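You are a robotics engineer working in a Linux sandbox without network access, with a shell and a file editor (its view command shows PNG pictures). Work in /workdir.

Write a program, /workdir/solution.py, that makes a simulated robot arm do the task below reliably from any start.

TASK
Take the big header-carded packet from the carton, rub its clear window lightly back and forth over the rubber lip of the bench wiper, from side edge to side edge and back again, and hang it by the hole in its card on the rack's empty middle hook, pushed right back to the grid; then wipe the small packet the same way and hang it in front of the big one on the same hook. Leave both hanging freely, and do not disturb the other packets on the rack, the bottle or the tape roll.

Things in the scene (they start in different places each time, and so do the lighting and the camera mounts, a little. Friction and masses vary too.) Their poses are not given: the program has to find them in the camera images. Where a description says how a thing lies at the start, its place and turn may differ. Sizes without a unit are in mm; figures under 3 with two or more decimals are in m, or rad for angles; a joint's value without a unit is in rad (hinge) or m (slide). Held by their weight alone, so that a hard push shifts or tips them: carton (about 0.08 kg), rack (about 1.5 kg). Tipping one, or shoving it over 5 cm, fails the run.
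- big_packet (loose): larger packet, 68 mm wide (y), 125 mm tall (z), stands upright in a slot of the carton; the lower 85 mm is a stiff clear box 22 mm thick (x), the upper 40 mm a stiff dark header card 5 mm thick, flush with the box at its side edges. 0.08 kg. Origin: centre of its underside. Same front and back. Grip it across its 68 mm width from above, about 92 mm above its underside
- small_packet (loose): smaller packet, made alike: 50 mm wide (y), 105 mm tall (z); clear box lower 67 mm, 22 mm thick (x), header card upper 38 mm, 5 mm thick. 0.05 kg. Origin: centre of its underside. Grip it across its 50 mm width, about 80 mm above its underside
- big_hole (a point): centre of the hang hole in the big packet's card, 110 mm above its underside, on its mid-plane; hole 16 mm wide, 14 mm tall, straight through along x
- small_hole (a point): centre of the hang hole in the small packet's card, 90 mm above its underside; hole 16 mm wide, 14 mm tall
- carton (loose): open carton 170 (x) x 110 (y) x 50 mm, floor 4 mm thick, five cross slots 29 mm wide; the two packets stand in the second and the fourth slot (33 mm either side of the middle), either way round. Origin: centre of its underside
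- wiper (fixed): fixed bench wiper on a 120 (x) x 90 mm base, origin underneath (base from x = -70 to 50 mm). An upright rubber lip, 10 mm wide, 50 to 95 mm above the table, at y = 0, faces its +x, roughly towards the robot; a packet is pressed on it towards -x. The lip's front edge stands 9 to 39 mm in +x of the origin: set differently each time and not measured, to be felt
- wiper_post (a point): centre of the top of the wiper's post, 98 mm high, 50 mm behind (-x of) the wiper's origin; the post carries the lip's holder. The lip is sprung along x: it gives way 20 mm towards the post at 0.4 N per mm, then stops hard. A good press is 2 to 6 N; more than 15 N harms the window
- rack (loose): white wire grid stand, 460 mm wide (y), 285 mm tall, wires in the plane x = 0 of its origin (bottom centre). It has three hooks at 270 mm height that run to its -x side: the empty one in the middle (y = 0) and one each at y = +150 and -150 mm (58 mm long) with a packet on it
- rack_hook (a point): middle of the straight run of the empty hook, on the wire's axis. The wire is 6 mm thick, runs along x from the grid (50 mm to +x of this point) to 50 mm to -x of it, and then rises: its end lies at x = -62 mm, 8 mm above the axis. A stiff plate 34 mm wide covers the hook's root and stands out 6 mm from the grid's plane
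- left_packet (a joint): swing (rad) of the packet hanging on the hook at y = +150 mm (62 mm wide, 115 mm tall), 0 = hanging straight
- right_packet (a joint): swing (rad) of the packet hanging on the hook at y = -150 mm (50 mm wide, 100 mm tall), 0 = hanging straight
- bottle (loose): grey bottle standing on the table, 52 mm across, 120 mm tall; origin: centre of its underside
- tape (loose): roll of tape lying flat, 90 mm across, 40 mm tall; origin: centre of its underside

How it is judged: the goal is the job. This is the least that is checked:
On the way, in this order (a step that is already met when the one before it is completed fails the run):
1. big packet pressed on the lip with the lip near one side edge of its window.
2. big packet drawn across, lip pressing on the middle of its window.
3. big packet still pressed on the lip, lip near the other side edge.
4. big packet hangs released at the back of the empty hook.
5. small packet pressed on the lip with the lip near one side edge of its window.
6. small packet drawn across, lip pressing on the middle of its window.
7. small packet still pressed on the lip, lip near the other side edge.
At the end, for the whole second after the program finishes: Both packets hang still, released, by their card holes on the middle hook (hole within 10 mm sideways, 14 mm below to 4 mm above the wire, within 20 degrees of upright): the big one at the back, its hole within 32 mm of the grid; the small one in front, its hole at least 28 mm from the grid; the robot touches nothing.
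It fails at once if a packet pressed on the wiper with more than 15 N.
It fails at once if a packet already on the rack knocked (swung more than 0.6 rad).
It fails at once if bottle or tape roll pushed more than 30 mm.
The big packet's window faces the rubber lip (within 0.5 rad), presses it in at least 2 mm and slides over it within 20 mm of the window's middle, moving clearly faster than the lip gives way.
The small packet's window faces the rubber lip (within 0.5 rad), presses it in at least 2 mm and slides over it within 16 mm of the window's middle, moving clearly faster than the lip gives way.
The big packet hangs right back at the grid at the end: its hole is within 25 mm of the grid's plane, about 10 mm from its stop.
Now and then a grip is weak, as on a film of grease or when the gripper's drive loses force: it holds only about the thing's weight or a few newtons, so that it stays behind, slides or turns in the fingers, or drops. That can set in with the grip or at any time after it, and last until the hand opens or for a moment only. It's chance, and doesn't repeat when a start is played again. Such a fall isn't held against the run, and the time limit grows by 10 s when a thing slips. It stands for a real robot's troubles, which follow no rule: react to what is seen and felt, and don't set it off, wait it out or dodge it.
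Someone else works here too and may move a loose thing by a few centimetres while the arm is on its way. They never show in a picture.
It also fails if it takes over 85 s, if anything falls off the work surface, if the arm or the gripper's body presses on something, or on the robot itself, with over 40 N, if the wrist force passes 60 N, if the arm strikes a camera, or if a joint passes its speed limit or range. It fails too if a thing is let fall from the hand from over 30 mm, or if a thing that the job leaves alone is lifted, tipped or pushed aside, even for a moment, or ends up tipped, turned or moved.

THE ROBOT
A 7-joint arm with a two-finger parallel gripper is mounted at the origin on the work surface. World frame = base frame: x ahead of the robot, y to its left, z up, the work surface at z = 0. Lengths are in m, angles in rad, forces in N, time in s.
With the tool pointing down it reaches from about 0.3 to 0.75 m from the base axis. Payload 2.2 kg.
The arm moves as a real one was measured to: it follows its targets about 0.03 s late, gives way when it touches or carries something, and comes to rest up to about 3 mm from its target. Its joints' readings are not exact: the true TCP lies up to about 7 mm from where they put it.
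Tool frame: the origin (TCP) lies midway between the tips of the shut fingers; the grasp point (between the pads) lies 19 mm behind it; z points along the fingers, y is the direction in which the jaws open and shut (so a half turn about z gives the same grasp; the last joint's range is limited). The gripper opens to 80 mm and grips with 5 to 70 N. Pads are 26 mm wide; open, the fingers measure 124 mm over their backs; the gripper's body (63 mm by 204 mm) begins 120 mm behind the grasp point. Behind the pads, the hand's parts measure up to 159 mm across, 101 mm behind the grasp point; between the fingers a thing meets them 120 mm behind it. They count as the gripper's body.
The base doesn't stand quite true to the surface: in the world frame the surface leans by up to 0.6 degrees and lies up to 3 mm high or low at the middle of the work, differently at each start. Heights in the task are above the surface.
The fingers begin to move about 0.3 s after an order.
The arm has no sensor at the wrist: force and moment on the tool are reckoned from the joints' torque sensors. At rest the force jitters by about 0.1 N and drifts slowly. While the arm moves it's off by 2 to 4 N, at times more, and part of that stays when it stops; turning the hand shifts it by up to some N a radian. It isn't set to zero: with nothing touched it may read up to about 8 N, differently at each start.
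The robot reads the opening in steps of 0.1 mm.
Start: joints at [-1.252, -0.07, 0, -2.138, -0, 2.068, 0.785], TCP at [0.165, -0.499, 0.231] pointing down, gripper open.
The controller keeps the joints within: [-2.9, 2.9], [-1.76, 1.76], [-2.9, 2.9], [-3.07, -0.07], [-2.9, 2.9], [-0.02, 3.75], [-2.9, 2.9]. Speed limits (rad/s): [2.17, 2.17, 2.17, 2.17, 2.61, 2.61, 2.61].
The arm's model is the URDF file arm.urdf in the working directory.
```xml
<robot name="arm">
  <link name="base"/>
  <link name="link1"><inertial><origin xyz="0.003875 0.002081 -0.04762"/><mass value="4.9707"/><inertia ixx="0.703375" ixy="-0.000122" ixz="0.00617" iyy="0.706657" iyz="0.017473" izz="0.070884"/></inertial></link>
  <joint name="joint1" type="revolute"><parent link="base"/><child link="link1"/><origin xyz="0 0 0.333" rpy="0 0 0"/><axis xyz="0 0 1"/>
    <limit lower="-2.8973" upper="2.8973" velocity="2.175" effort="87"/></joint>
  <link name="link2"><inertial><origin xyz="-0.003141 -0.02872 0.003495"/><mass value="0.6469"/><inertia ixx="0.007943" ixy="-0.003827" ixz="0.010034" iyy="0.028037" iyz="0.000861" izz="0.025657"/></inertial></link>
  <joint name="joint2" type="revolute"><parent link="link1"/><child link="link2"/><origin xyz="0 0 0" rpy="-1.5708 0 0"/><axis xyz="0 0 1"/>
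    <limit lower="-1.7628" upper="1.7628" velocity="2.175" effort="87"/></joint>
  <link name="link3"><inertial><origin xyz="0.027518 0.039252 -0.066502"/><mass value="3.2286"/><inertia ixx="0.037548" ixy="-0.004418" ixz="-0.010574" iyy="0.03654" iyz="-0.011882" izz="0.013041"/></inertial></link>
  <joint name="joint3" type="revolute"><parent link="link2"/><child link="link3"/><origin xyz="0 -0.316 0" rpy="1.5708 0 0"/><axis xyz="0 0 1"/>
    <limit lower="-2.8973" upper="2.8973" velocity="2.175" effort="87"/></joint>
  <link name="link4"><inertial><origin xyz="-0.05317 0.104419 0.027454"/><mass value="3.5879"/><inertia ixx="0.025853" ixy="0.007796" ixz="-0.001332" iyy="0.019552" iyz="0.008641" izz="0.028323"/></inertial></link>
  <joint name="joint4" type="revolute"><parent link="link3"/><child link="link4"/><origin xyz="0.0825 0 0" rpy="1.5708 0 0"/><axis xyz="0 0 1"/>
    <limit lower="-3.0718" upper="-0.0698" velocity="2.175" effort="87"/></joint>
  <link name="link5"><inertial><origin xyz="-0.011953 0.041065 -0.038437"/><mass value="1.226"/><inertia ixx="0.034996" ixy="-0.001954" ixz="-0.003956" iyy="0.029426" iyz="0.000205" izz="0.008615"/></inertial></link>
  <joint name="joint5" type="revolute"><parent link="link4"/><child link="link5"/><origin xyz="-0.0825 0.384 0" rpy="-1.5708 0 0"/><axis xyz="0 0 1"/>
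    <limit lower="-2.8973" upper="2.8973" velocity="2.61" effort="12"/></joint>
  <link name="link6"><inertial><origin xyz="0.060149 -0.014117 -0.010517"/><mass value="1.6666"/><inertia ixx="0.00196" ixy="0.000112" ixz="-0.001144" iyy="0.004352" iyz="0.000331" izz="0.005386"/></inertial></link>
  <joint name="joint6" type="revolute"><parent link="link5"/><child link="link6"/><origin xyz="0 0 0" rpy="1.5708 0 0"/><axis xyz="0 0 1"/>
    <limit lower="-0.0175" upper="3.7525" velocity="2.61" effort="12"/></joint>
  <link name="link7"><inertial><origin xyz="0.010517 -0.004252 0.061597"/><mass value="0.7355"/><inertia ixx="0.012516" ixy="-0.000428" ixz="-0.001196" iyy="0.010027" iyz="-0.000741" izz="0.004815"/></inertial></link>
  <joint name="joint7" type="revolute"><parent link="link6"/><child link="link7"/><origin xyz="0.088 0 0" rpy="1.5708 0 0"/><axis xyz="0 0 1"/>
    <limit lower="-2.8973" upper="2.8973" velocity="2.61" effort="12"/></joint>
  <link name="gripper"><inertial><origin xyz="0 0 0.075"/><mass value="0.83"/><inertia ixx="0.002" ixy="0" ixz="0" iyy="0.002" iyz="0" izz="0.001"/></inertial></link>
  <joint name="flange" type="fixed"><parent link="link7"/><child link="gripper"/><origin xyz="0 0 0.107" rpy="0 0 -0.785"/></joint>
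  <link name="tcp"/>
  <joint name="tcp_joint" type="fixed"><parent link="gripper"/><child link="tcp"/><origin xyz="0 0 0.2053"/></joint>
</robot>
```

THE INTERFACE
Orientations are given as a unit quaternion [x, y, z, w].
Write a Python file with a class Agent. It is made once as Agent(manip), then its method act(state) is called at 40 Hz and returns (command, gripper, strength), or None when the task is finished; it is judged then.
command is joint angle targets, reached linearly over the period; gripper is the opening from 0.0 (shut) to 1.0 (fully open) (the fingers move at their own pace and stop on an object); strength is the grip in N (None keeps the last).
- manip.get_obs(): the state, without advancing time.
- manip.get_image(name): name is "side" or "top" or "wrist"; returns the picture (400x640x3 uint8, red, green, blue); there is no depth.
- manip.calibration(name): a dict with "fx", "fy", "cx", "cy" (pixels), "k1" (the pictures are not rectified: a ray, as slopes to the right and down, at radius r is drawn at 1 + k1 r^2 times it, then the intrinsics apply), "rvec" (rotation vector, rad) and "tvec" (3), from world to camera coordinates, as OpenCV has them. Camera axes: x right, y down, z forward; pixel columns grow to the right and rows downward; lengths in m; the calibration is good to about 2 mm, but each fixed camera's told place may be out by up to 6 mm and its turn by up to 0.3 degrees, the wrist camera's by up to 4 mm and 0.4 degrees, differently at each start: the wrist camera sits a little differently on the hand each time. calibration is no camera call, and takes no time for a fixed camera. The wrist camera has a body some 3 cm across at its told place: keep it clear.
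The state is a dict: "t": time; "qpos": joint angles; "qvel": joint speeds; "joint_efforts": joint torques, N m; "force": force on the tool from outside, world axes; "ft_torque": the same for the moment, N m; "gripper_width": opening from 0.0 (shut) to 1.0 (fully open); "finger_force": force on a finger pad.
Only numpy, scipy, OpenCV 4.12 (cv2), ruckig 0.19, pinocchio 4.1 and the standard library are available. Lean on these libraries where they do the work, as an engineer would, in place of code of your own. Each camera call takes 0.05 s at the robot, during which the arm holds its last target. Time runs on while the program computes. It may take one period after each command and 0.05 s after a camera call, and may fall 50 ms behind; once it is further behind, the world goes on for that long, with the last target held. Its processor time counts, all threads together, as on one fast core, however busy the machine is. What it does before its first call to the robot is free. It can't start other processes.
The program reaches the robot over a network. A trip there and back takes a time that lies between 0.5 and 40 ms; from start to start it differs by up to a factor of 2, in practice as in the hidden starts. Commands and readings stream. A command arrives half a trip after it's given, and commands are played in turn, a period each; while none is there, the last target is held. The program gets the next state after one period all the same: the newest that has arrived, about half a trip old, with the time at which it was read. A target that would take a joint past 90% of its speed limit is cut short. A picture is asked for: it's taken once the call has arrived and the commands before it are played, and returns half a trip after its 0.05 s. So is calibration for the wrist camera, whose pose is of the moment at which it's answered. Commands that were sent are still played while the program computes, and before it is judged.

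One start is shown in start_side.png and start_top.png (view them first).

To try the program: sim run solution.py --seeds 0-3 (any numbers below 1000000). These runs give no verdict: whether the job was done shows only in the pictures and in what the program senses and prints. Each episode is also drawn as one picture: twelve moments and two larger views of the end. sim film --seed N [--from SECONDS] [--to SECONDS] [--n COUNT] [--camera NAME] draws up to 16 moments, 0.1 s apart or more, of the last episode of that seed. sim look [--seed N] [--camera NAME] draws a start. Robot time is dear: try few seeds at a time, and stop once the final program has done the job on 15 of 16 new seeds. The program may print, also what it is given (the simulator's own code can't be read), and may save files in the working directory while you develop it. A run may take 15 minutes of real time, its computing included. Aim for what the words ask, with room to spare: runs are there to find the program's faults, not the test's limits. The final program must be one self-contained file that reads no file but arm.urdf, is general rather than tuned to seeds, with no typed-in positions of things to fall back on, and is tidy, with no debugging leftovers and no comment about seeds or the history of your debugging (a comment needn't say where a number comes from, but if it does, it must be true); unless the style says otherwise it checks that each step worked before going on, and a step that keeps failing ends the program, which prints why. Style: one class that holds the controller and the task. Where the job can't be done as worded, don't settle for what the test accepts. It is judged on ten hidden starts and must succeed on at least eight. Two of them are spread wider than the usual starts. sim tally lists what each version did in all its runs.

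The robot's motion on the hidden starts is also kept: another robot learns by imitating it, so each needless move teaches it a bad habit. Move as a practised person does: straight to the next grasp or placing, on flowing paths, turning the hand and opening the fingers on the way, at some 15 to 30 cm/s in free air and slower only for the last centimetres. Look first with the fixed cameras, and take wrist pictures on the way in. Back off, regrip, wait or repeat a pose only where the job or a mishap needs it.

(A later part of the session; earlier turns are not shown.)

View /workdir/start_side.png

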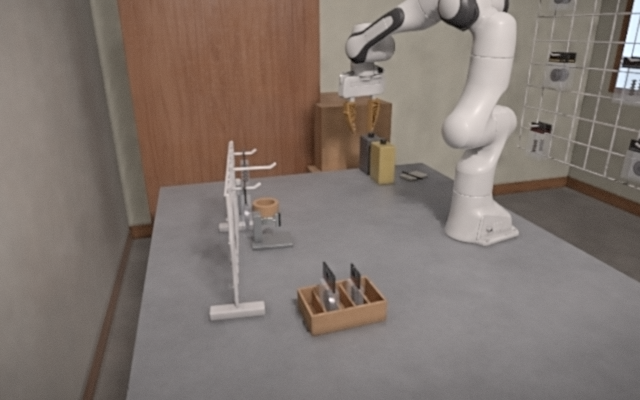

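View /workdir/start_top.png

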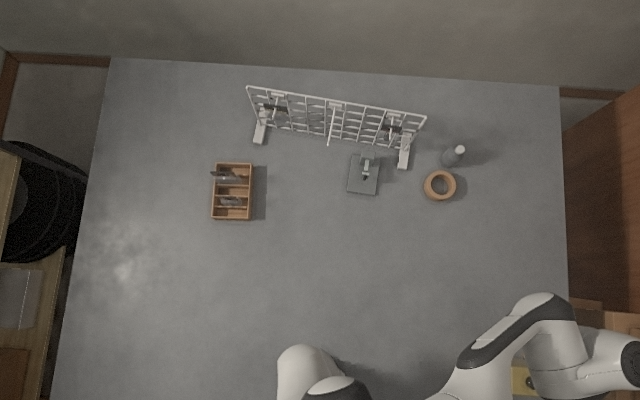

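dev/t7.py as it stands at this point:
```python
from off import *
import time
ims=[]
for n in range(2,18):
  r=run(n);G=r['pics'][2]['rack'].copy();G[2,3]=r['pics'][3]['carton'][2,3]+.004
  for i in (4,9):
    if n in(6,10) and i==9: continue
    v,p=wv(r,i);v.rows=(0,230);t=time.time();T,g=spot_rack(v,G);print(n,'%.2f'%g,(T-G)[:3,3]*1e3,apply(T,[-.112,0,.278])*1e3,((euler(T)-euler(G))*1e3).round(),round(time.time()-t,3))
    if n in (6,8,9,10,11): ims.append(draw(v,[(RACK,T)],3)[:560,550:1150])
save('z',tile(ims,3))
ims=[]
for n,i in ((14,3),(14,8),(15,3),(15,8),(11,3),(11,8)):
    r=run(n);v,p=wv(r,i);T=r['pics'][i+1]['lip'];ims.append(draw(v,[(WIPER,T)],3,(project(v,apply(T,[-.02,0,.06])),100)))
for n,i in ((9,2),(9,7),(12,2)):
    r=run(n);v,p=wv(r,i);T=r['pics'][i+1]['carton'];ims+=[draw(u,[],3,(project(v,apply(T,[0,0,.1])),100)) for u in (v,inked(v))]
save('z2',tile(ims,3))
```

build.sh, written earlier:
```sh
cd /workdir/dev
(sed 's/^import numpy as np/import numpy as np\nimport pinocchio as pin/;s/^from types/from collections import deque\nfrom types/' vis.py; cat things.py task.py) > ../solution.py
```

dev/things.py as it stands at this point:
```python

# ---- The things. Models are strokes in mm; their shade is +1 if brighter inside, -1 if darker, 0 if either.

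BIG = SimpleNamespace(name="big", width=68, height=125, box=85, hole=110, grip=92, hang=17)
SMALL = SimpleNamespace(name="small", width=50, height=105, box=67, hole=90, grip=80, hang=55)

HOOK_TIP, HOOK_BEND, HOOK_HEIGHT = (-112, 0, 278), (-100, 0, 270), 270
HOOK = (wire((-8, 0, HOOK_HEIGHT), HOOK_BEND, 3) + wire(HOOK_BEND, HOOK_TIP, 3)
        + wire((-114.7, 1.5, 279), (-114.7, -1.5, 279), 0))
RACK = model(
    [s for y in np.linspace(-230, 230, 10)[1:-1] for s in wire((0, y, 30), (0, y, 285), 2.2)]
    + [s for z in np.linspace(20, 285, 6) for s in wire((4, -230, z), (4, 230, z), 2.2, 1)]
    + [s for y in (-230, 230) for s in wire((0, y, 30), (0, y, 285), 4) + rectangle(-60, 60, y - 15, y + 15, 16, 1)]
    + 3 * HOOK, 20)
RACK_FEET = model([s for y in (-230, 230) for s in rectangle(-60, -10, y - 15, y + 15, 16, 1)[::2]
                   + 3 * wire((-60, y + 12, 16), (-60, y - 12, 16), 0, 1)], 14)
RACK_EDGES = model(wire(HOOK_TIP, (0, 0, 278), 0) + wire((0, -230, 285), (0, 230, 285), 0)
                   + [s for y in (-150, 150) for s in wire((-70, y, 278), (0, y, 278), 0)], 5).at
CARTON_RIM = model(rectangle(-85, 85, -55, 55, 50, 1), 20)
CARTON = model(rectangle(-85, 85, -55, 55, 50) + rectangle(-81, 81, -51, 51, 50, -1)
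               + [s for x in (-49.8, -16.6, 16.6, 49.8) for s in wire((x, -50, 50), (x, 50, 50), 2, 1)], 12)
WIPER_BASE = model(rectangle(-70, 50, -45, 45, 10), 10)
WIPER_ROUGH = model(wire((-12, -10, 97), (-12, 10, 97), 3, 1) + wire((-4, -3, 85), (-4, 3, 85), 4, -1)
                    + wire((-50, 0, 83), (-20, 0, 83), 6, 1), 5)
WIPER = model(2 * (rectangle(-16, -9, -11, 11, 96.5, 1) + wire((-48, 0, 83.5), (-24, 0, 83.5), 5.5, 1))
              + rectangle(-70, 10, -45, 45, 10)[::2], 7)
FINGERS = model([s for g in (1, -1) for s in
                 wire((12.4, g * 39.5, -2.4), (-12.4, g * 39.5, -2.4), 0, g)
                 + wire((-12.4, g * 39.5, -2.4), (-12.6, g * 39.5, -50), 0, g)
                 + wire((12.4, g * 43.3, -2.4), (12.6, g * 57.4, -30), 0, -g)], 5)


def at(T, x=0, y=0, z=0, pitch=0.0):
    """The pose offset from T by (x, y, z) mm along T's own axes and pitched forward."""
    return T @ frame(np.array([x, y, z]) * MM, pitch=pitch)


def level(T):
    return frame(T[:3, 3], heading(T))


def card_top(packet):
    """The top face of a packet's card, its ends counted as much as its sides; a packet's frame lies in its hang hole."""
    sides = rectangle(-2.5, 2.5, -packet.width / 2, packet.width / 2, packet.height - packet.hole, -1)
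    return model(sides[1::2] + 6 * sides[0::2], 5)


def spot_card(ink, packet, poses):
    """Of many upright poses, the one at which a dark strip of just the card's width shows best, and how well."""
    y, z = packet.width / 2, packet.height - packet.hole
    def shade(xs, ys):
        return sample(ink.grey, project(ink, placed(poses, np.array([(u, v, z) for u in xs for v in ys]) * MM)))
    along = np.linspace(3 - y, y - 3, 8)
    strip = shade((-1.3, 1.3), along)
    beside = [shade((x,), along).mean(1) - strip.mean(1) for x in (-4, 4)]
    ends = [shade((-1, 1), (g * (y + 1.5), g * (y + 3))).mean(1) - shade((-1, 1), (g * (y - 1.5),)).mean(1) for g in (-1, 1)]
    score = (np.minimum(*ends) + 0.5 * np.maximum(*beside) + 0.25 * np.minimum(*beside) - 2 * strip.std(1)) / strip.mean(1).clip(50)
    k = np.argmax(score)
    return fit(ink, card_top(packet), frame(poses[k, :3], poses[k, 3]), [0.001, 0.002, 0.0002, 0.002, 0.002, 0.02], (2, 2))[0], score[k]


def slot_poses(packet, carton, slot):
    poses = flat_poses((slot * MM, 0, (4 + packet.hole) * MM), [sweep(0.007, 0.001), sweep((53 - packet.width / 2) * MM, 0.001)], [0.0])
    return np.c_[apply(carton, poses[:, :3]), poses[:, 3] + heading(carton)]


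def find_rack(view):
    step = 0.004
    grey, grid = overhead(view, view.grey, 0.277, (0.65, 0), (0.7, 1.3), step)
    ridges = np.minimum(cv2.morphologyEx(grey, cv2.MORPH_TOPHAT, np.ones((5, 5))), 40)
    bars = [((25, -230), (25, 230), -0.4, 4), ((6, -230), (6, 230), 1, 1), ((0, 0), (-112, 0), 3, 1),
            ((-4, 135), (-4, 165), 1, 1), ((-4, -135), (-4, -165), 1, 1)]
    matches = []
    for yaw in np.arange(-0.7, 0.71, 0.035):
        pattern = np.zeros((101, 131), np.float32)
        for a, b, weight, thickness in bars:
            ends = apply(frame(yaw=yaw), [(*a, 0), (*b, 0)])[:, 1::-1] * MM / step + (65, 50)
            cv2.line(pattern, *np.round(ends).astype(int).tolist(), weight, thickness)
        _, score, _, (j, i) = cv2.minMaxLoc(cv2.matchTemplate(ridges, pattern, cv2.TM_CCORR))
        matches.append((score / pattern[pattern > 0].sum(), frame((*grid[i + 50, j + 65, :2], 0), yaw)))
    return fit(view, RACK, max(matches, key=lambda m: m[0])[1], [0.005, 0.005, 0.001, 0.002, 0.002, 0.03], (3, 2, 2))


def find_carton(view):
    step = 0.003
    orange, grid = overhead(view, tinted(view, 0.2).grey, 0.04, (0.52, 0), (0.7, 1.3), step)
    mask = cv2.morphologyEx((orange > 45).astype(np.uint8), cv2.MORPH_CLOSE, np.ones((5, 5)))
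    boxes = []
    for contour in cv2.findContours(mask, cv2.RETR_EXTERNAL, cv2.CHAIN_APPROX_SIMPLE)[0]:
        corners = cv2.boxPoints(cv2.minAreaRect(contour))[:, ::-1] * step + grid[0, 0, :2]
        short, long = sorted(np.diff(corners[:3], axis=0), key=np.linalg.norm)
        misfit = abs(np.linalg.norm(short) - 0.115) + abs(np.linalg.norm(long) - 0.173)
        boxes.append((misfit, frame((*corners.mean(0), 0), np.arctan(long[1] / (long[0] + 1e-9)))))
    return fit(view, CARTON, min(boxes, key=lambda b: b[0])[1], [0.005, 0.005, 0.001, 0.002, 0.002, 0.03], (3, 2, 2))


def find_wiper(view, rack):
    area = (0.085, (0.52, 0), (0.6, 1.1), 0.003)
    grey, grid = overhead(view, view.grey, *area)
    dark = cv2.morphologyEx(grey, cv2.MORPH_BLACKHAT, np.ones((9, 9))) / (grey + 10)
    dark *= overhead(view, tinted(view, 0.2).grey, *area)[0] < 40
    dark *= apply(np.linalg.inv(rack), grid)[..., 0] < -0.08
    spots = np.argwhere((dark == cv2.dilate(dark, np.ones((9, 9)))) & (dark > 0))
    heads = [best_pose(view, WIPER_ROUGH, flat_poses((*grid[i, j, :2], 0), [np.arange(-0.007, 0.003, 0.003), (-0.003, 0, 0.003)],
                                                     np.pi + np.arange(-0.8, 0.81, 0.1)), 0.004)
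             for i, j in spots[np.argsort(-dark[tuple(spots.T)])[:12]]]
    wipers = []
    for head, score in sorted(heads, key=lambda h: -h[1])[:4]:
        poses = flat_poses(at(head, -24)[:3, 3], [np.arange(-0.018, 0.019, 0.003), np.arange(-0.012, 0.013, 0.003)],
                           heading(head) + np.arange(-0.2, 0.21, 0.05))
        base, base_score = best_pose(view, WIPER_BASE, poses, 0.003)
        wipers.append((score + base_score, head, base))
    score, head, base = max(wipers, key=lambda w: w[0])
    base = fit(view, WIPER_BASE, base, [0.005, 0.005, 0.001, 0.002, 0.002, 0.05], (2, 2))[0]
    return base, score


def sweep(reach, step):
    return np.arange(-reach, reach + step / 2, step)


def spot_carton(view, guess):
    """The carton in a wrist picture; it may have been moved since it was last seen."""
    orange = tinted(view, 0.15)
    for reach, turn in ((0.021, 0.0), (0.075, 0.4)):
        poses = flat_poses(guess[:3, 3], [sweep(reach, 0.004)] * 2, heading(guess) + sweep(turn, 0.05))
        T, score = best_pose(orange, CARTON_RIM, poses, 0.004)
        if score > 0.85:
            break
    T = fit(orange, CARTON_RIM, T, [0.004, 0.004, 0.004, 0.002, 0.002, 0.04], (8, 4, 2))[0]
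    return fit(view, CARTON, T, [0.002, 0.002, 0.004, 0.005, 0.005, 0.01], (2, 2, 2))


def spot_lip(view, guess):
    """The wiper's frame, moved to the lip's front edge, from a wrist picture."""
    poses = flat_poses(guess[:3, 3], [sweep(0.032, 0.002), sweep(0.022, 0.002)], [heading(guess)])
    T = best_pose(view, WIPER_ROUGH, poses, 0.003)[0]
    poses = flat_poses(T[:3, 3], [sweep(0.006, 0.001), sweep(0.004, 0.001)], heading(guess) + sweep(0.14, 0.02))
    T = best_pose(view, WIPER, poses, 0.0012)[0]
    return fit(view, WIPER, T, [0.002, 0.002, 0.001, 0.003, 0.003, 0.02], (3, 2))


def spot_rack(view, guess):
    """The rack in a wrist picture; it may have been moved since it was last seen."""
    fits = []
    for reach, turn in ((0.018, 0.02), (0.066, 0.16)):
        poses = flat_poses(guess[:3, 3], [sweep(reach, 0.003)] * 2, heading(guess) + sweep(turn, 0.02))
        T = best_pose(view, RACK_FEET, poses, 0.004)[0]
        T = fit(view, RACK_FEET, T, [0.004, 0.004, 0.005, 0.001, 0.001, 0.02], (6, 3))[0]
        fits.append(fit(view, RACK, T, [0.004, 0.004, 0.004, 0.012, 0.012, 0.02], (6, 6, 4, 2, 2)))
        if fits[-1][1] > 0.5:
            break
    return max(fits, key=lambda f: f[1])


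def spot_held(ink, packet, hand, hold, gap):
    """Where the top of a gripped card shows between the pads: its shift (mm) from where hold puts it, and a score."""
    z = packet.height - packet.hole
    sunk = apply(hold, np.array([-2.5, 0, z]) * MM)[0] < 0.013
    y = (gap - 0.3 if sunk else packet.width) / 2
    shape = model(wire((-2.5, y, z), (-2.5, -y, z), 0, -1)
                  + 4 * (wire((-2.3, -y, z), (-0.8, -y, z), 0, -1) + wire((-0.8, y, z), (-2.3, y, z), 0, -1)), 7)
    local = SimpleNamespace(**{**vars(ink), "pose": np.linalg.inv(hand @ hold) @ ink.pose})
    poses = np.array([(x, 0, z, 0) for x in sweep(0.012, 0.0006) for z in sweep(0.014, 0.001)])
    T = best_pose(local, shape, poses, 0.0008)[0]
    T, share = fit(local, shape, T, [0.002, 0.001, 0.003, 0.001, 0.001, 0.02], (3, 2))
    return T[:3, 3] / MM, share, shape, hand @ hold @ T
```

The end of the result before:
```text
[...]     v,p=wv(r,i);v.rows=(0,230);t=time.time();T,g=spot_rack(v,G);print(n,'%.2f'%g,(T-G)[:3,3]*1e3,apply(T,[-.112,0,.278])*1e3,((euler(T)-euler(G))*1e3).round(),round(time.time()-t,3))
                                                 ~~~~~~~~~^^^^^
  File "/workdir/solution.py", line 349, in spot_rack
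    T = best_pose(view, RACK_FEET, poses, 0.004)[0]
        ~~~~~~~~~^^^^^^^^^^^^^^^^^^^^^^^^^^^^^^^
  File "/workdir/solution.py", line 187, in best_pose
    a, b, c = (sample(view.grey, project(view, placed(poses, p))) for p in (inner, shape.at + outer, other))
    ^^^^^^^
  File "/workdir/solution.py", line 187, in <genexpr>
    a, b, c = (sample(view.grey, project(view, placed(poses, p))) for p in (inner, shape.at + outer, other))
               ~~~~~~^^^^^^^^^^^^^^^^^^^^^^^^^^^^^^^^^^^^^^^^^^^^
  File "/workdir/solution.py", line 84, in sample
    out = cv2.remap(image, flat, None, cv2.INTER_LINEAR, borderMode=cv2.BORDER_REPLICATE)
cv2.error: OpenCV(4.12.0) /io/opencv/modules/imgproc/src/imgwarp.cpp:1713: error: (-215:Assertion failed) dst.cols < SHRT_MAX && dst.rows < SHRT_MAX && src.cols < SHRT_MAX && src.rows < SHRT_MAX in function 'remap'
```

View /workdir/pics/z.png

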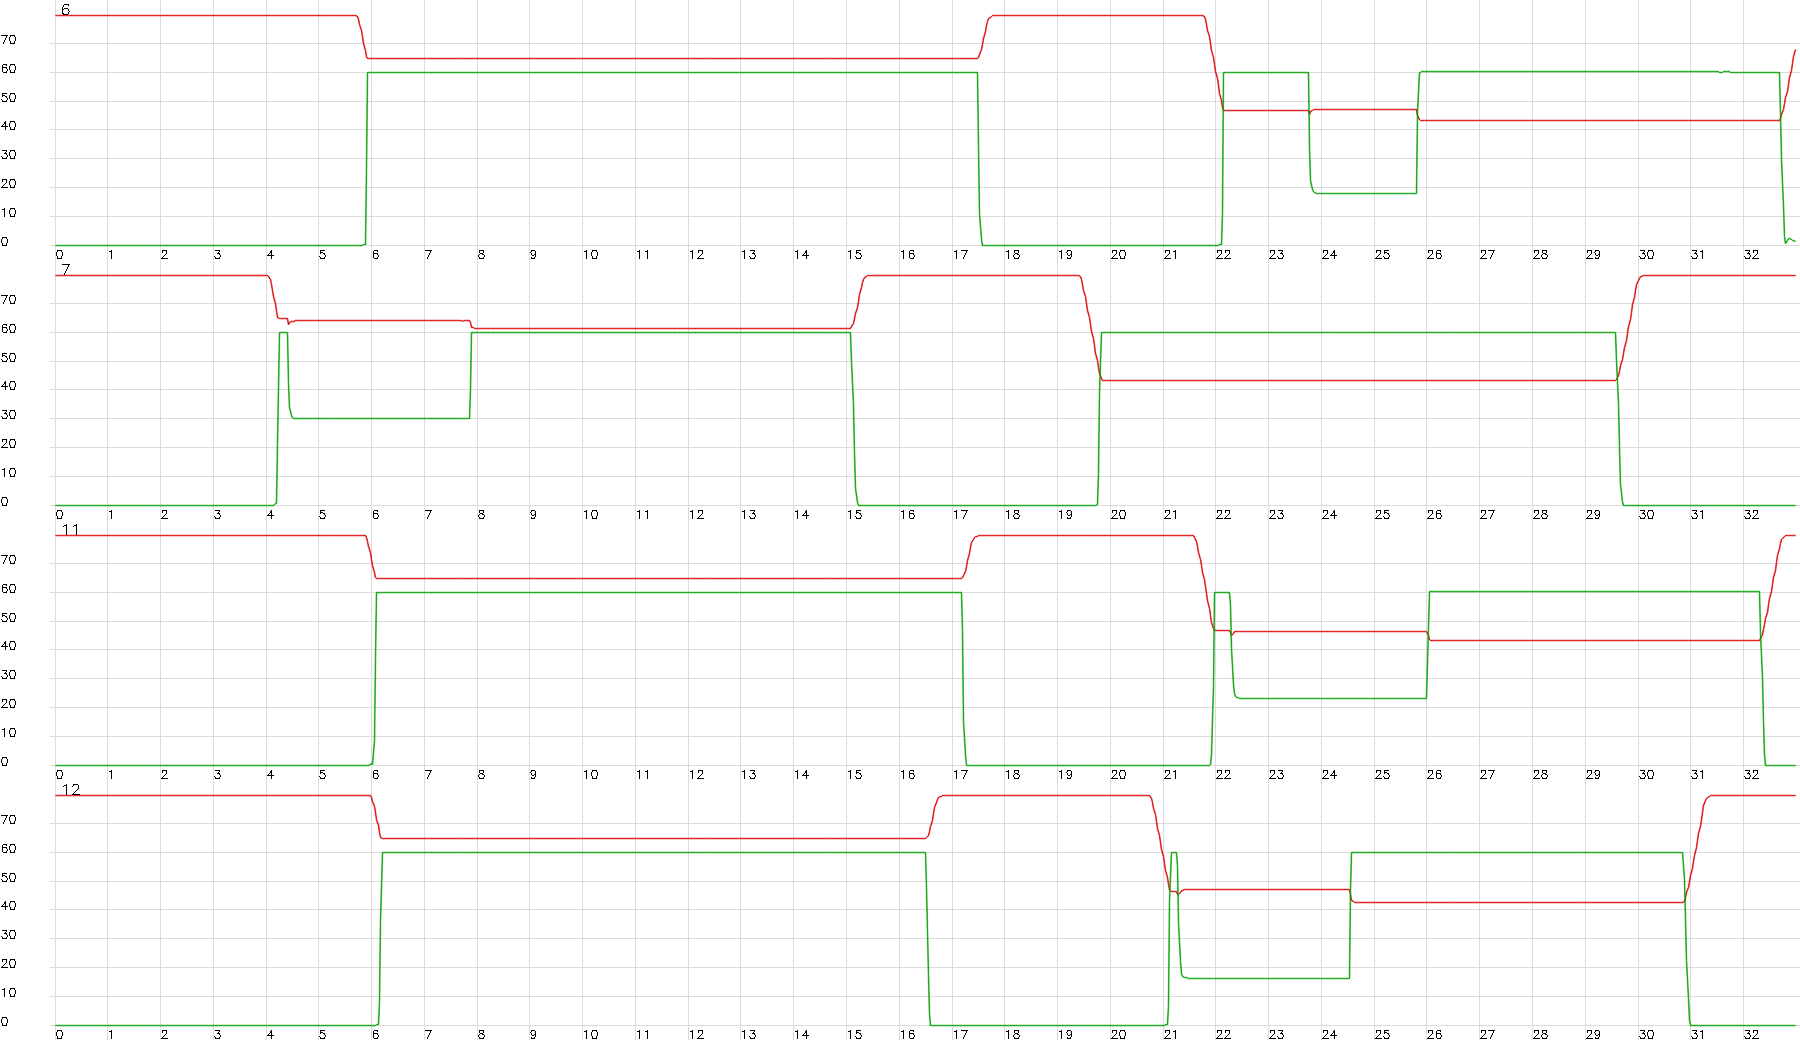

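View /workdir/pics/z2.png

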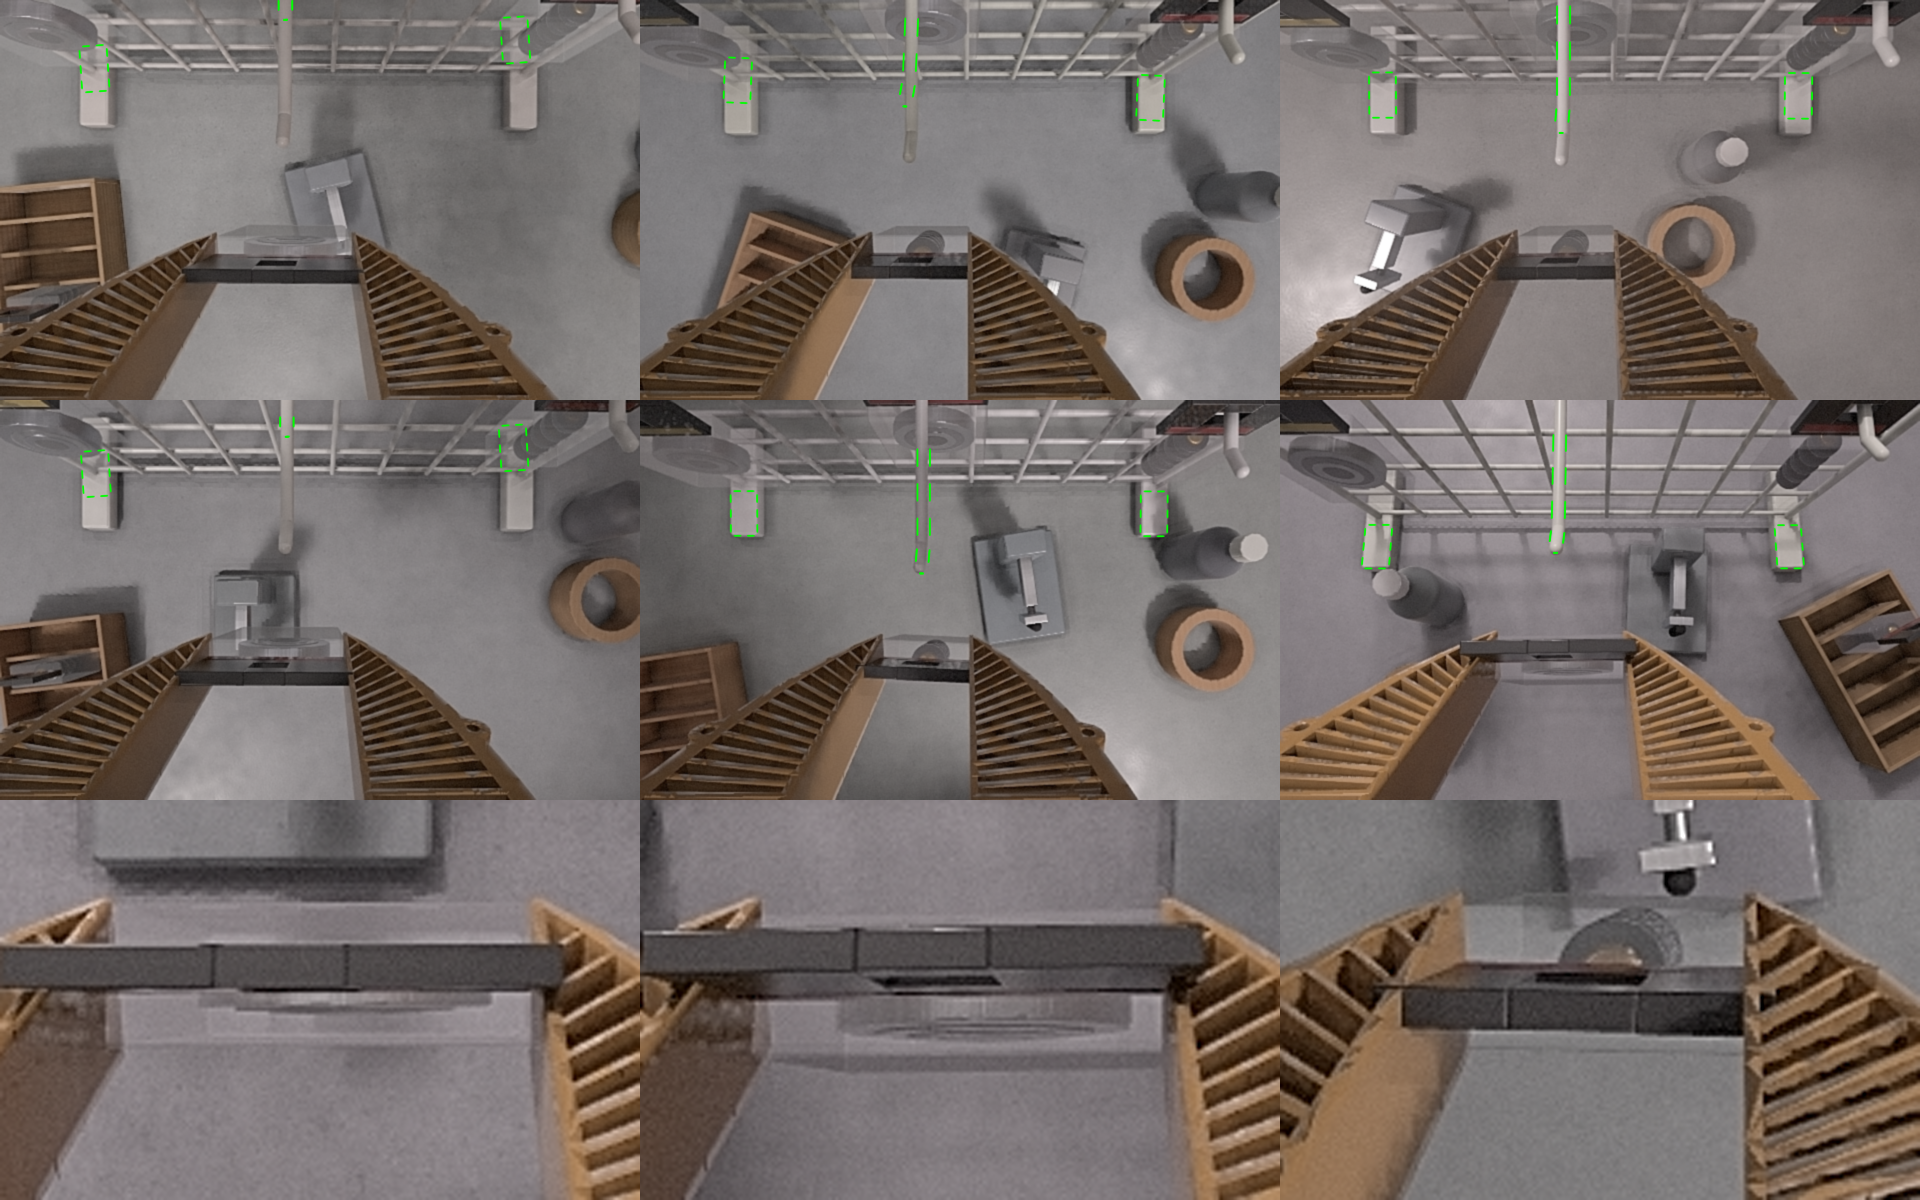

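```bash
cd /workdir/dev; python3 - <<'E'
s=open('things.py').read()
a=s.index('def spot_rack');b=s.index('def spot_held')
s=s[:a]+'''def spot_rack(view, guess):
    """The rack in a wrist picture; it may have been moved since it was last seen."""
    fits = []
    for reach, turn in ((0.02, 0.02), (0.068, 0.12)):
        poses = flat_poses(guess[:3, 3], [sweep(reach, 0.004)] * 2, heading(guess) + sweep(turn, 0.02))
        T = best_pose(view, RACK_FEET, poses, 0.004)[0]
        T = fit(view, RACK_FEET, T, [0.004, 0.004, 0.001, 0.001, 0.001, 0.02], (8, 6))[0]
        fits += [fit(view, RACK, at(T, z=z), [0.004, 0.004, 0.004, 0.012, 0.012, 0.02], (6, 4, 3)) for z in (-6, 0, 6)]
        T, share = fit(view, RACK, max(fits, key=lambda f: f[1])[0], [0.004, 0.004, 0.004, 0.012, 0.012, 0.02], (5, 3, 2, 2))
        if share > 0.5:
            break
    return T, share


'''+s[b:]
open('things.py','w').write(s)
E
sh build.sh; python3 t7.py
```

View /workdir/pics/z.png

View /workdir/pics/z2.png

```text
2 0.76 [-2.64 -3.    0.37] [ 518.5  -124.13  280.74] [-2. -8.  2.] 0.025
2 0.59 [-2.52 -3.28  0.5 ] [ 518.53 -124.34  280.83] [-2. -9.  2.] 0.026
3 0.80 [-9.82 21.88  1.35] [541.51  35.71 282.48] [  1. -18.   4.] 0.027
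3 0.68 [-9.79 22.06  1.31] [541.79  36.38 282.55] [  0. -17.   3.] 0.024
4 0.70 [ 6.   -4.92 -2.43] [609.97 -36.39 285.55] [ 2.  2. -4.] 0.024
4 0.66 [ 6.29 -5.57 -2.53] [608.93 -36.76 284.9 ] [ 1. -3. -4.] 0.025
5 0.73 [ 6.38 -1.05  1.41] [536.17   2.21 280.68] [-0. -7.  8.] 0.023
5 0.68 [ 6.44 -1.27  1.12] [536.29   2.13 280.4 ] [-0. -7.  8.] 0.024
6 0.76 [ 3.97 -1.07 -3.15] [539.18  75.32 285.42] [-2. -1.  2.] 0.023
7 0.80 [ 1.01 -0.62  3.96] [563.2  111.98 287.09] [  2. -10.   6.] 0.026
7 0.75 [ 1.34 -1.71  4.07] [563.41 111.4  287.13] [  1. -11.   5.] 0.023
8 0.76 [ 3.64  0.54 -1.72] [573.82   2.24 283.08] [-5. -2. -7.] 0.024
8 0.68 [ 3.71  0.71 -2.02] [573.84   2.08 282.75] [-4. -3. -6.] 0.024
9 0.72 [-3.21 -8.87 -2.54] [ 557.13 -149.83  281.15] [-2. -3. -8.] 0.023
9 0.64 [-3.28 -9.12 -2.53] [ 557.22 -150.09  281.21] [-2. -3. -8.] 0.023
10 0.69 [ 3.39 -3.17 -4.09] [521.56 -42.69 282.35] [ 3. -1.  4.] 0.023
11 0.78 [11.98 -3.1   0.92] [494.69  57.32 279.98] [ -6. -11.  -7.] 0.022
11 0.63 [11.97 -3.5   0.85] [494.81  56.98 279.96] [ -6. -10.  -7.] 0.023
12 0.81 [ 5.43 -3.69  1.83] [502.37 140.79 284.32] [  1. -14.   1.] 0.022
12 0.71 [ 5.59 -3.83  1.81] [502.93 140.63 284.47] [  0. -13.   2.] 0.023
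13 0.65 [-22.67 -35.13  -2.6 ] [567.26   4.62 281.44] [-0. -4. -3.] 0.173
13 0.61 [-22.66 -35.2   -1.71] [566.61   4.28 282.07] [-2. -6. -1.] 0.142
14 0.78 [ 5.88 -7.57  1.39] [519.24  43.96 283.98] [ -5. -16.  -2.] 0.026
14 0.73 [ 6.28 -7.83  0.74] [519.79  43.78 283.39] [ -5. -15.  -2.] 0.026
15 0.64 [ 2.47 -3.94  3.34] [538.88 -13.96 283.57] [-5. -3. -1.] 0.022
15 0.73 [ 2.88 -3.79  1.81] [539.09 -17.27 282.14] [-2. -2.  9.] 0.025
16 0.69 [25.84 -5.78 -1.56] [532.33 -84.34 286.03] [ 0. -8.  7.] 0.022
16 0.64 [26.05 -4.64 -2.46] [534.01 -78.63 285.64] [-6. -4. -8.] 0.026
17 0.73 [11.   -9.37 -4.  ] [594.88 -11.21 283.97] [ -4. -10.   3.] 0.026
17 0.70 [11.17 -9.41 -4.6 ] [595.36 -11.57 283.5 ] [-4. -9.  5.] 0.025
```

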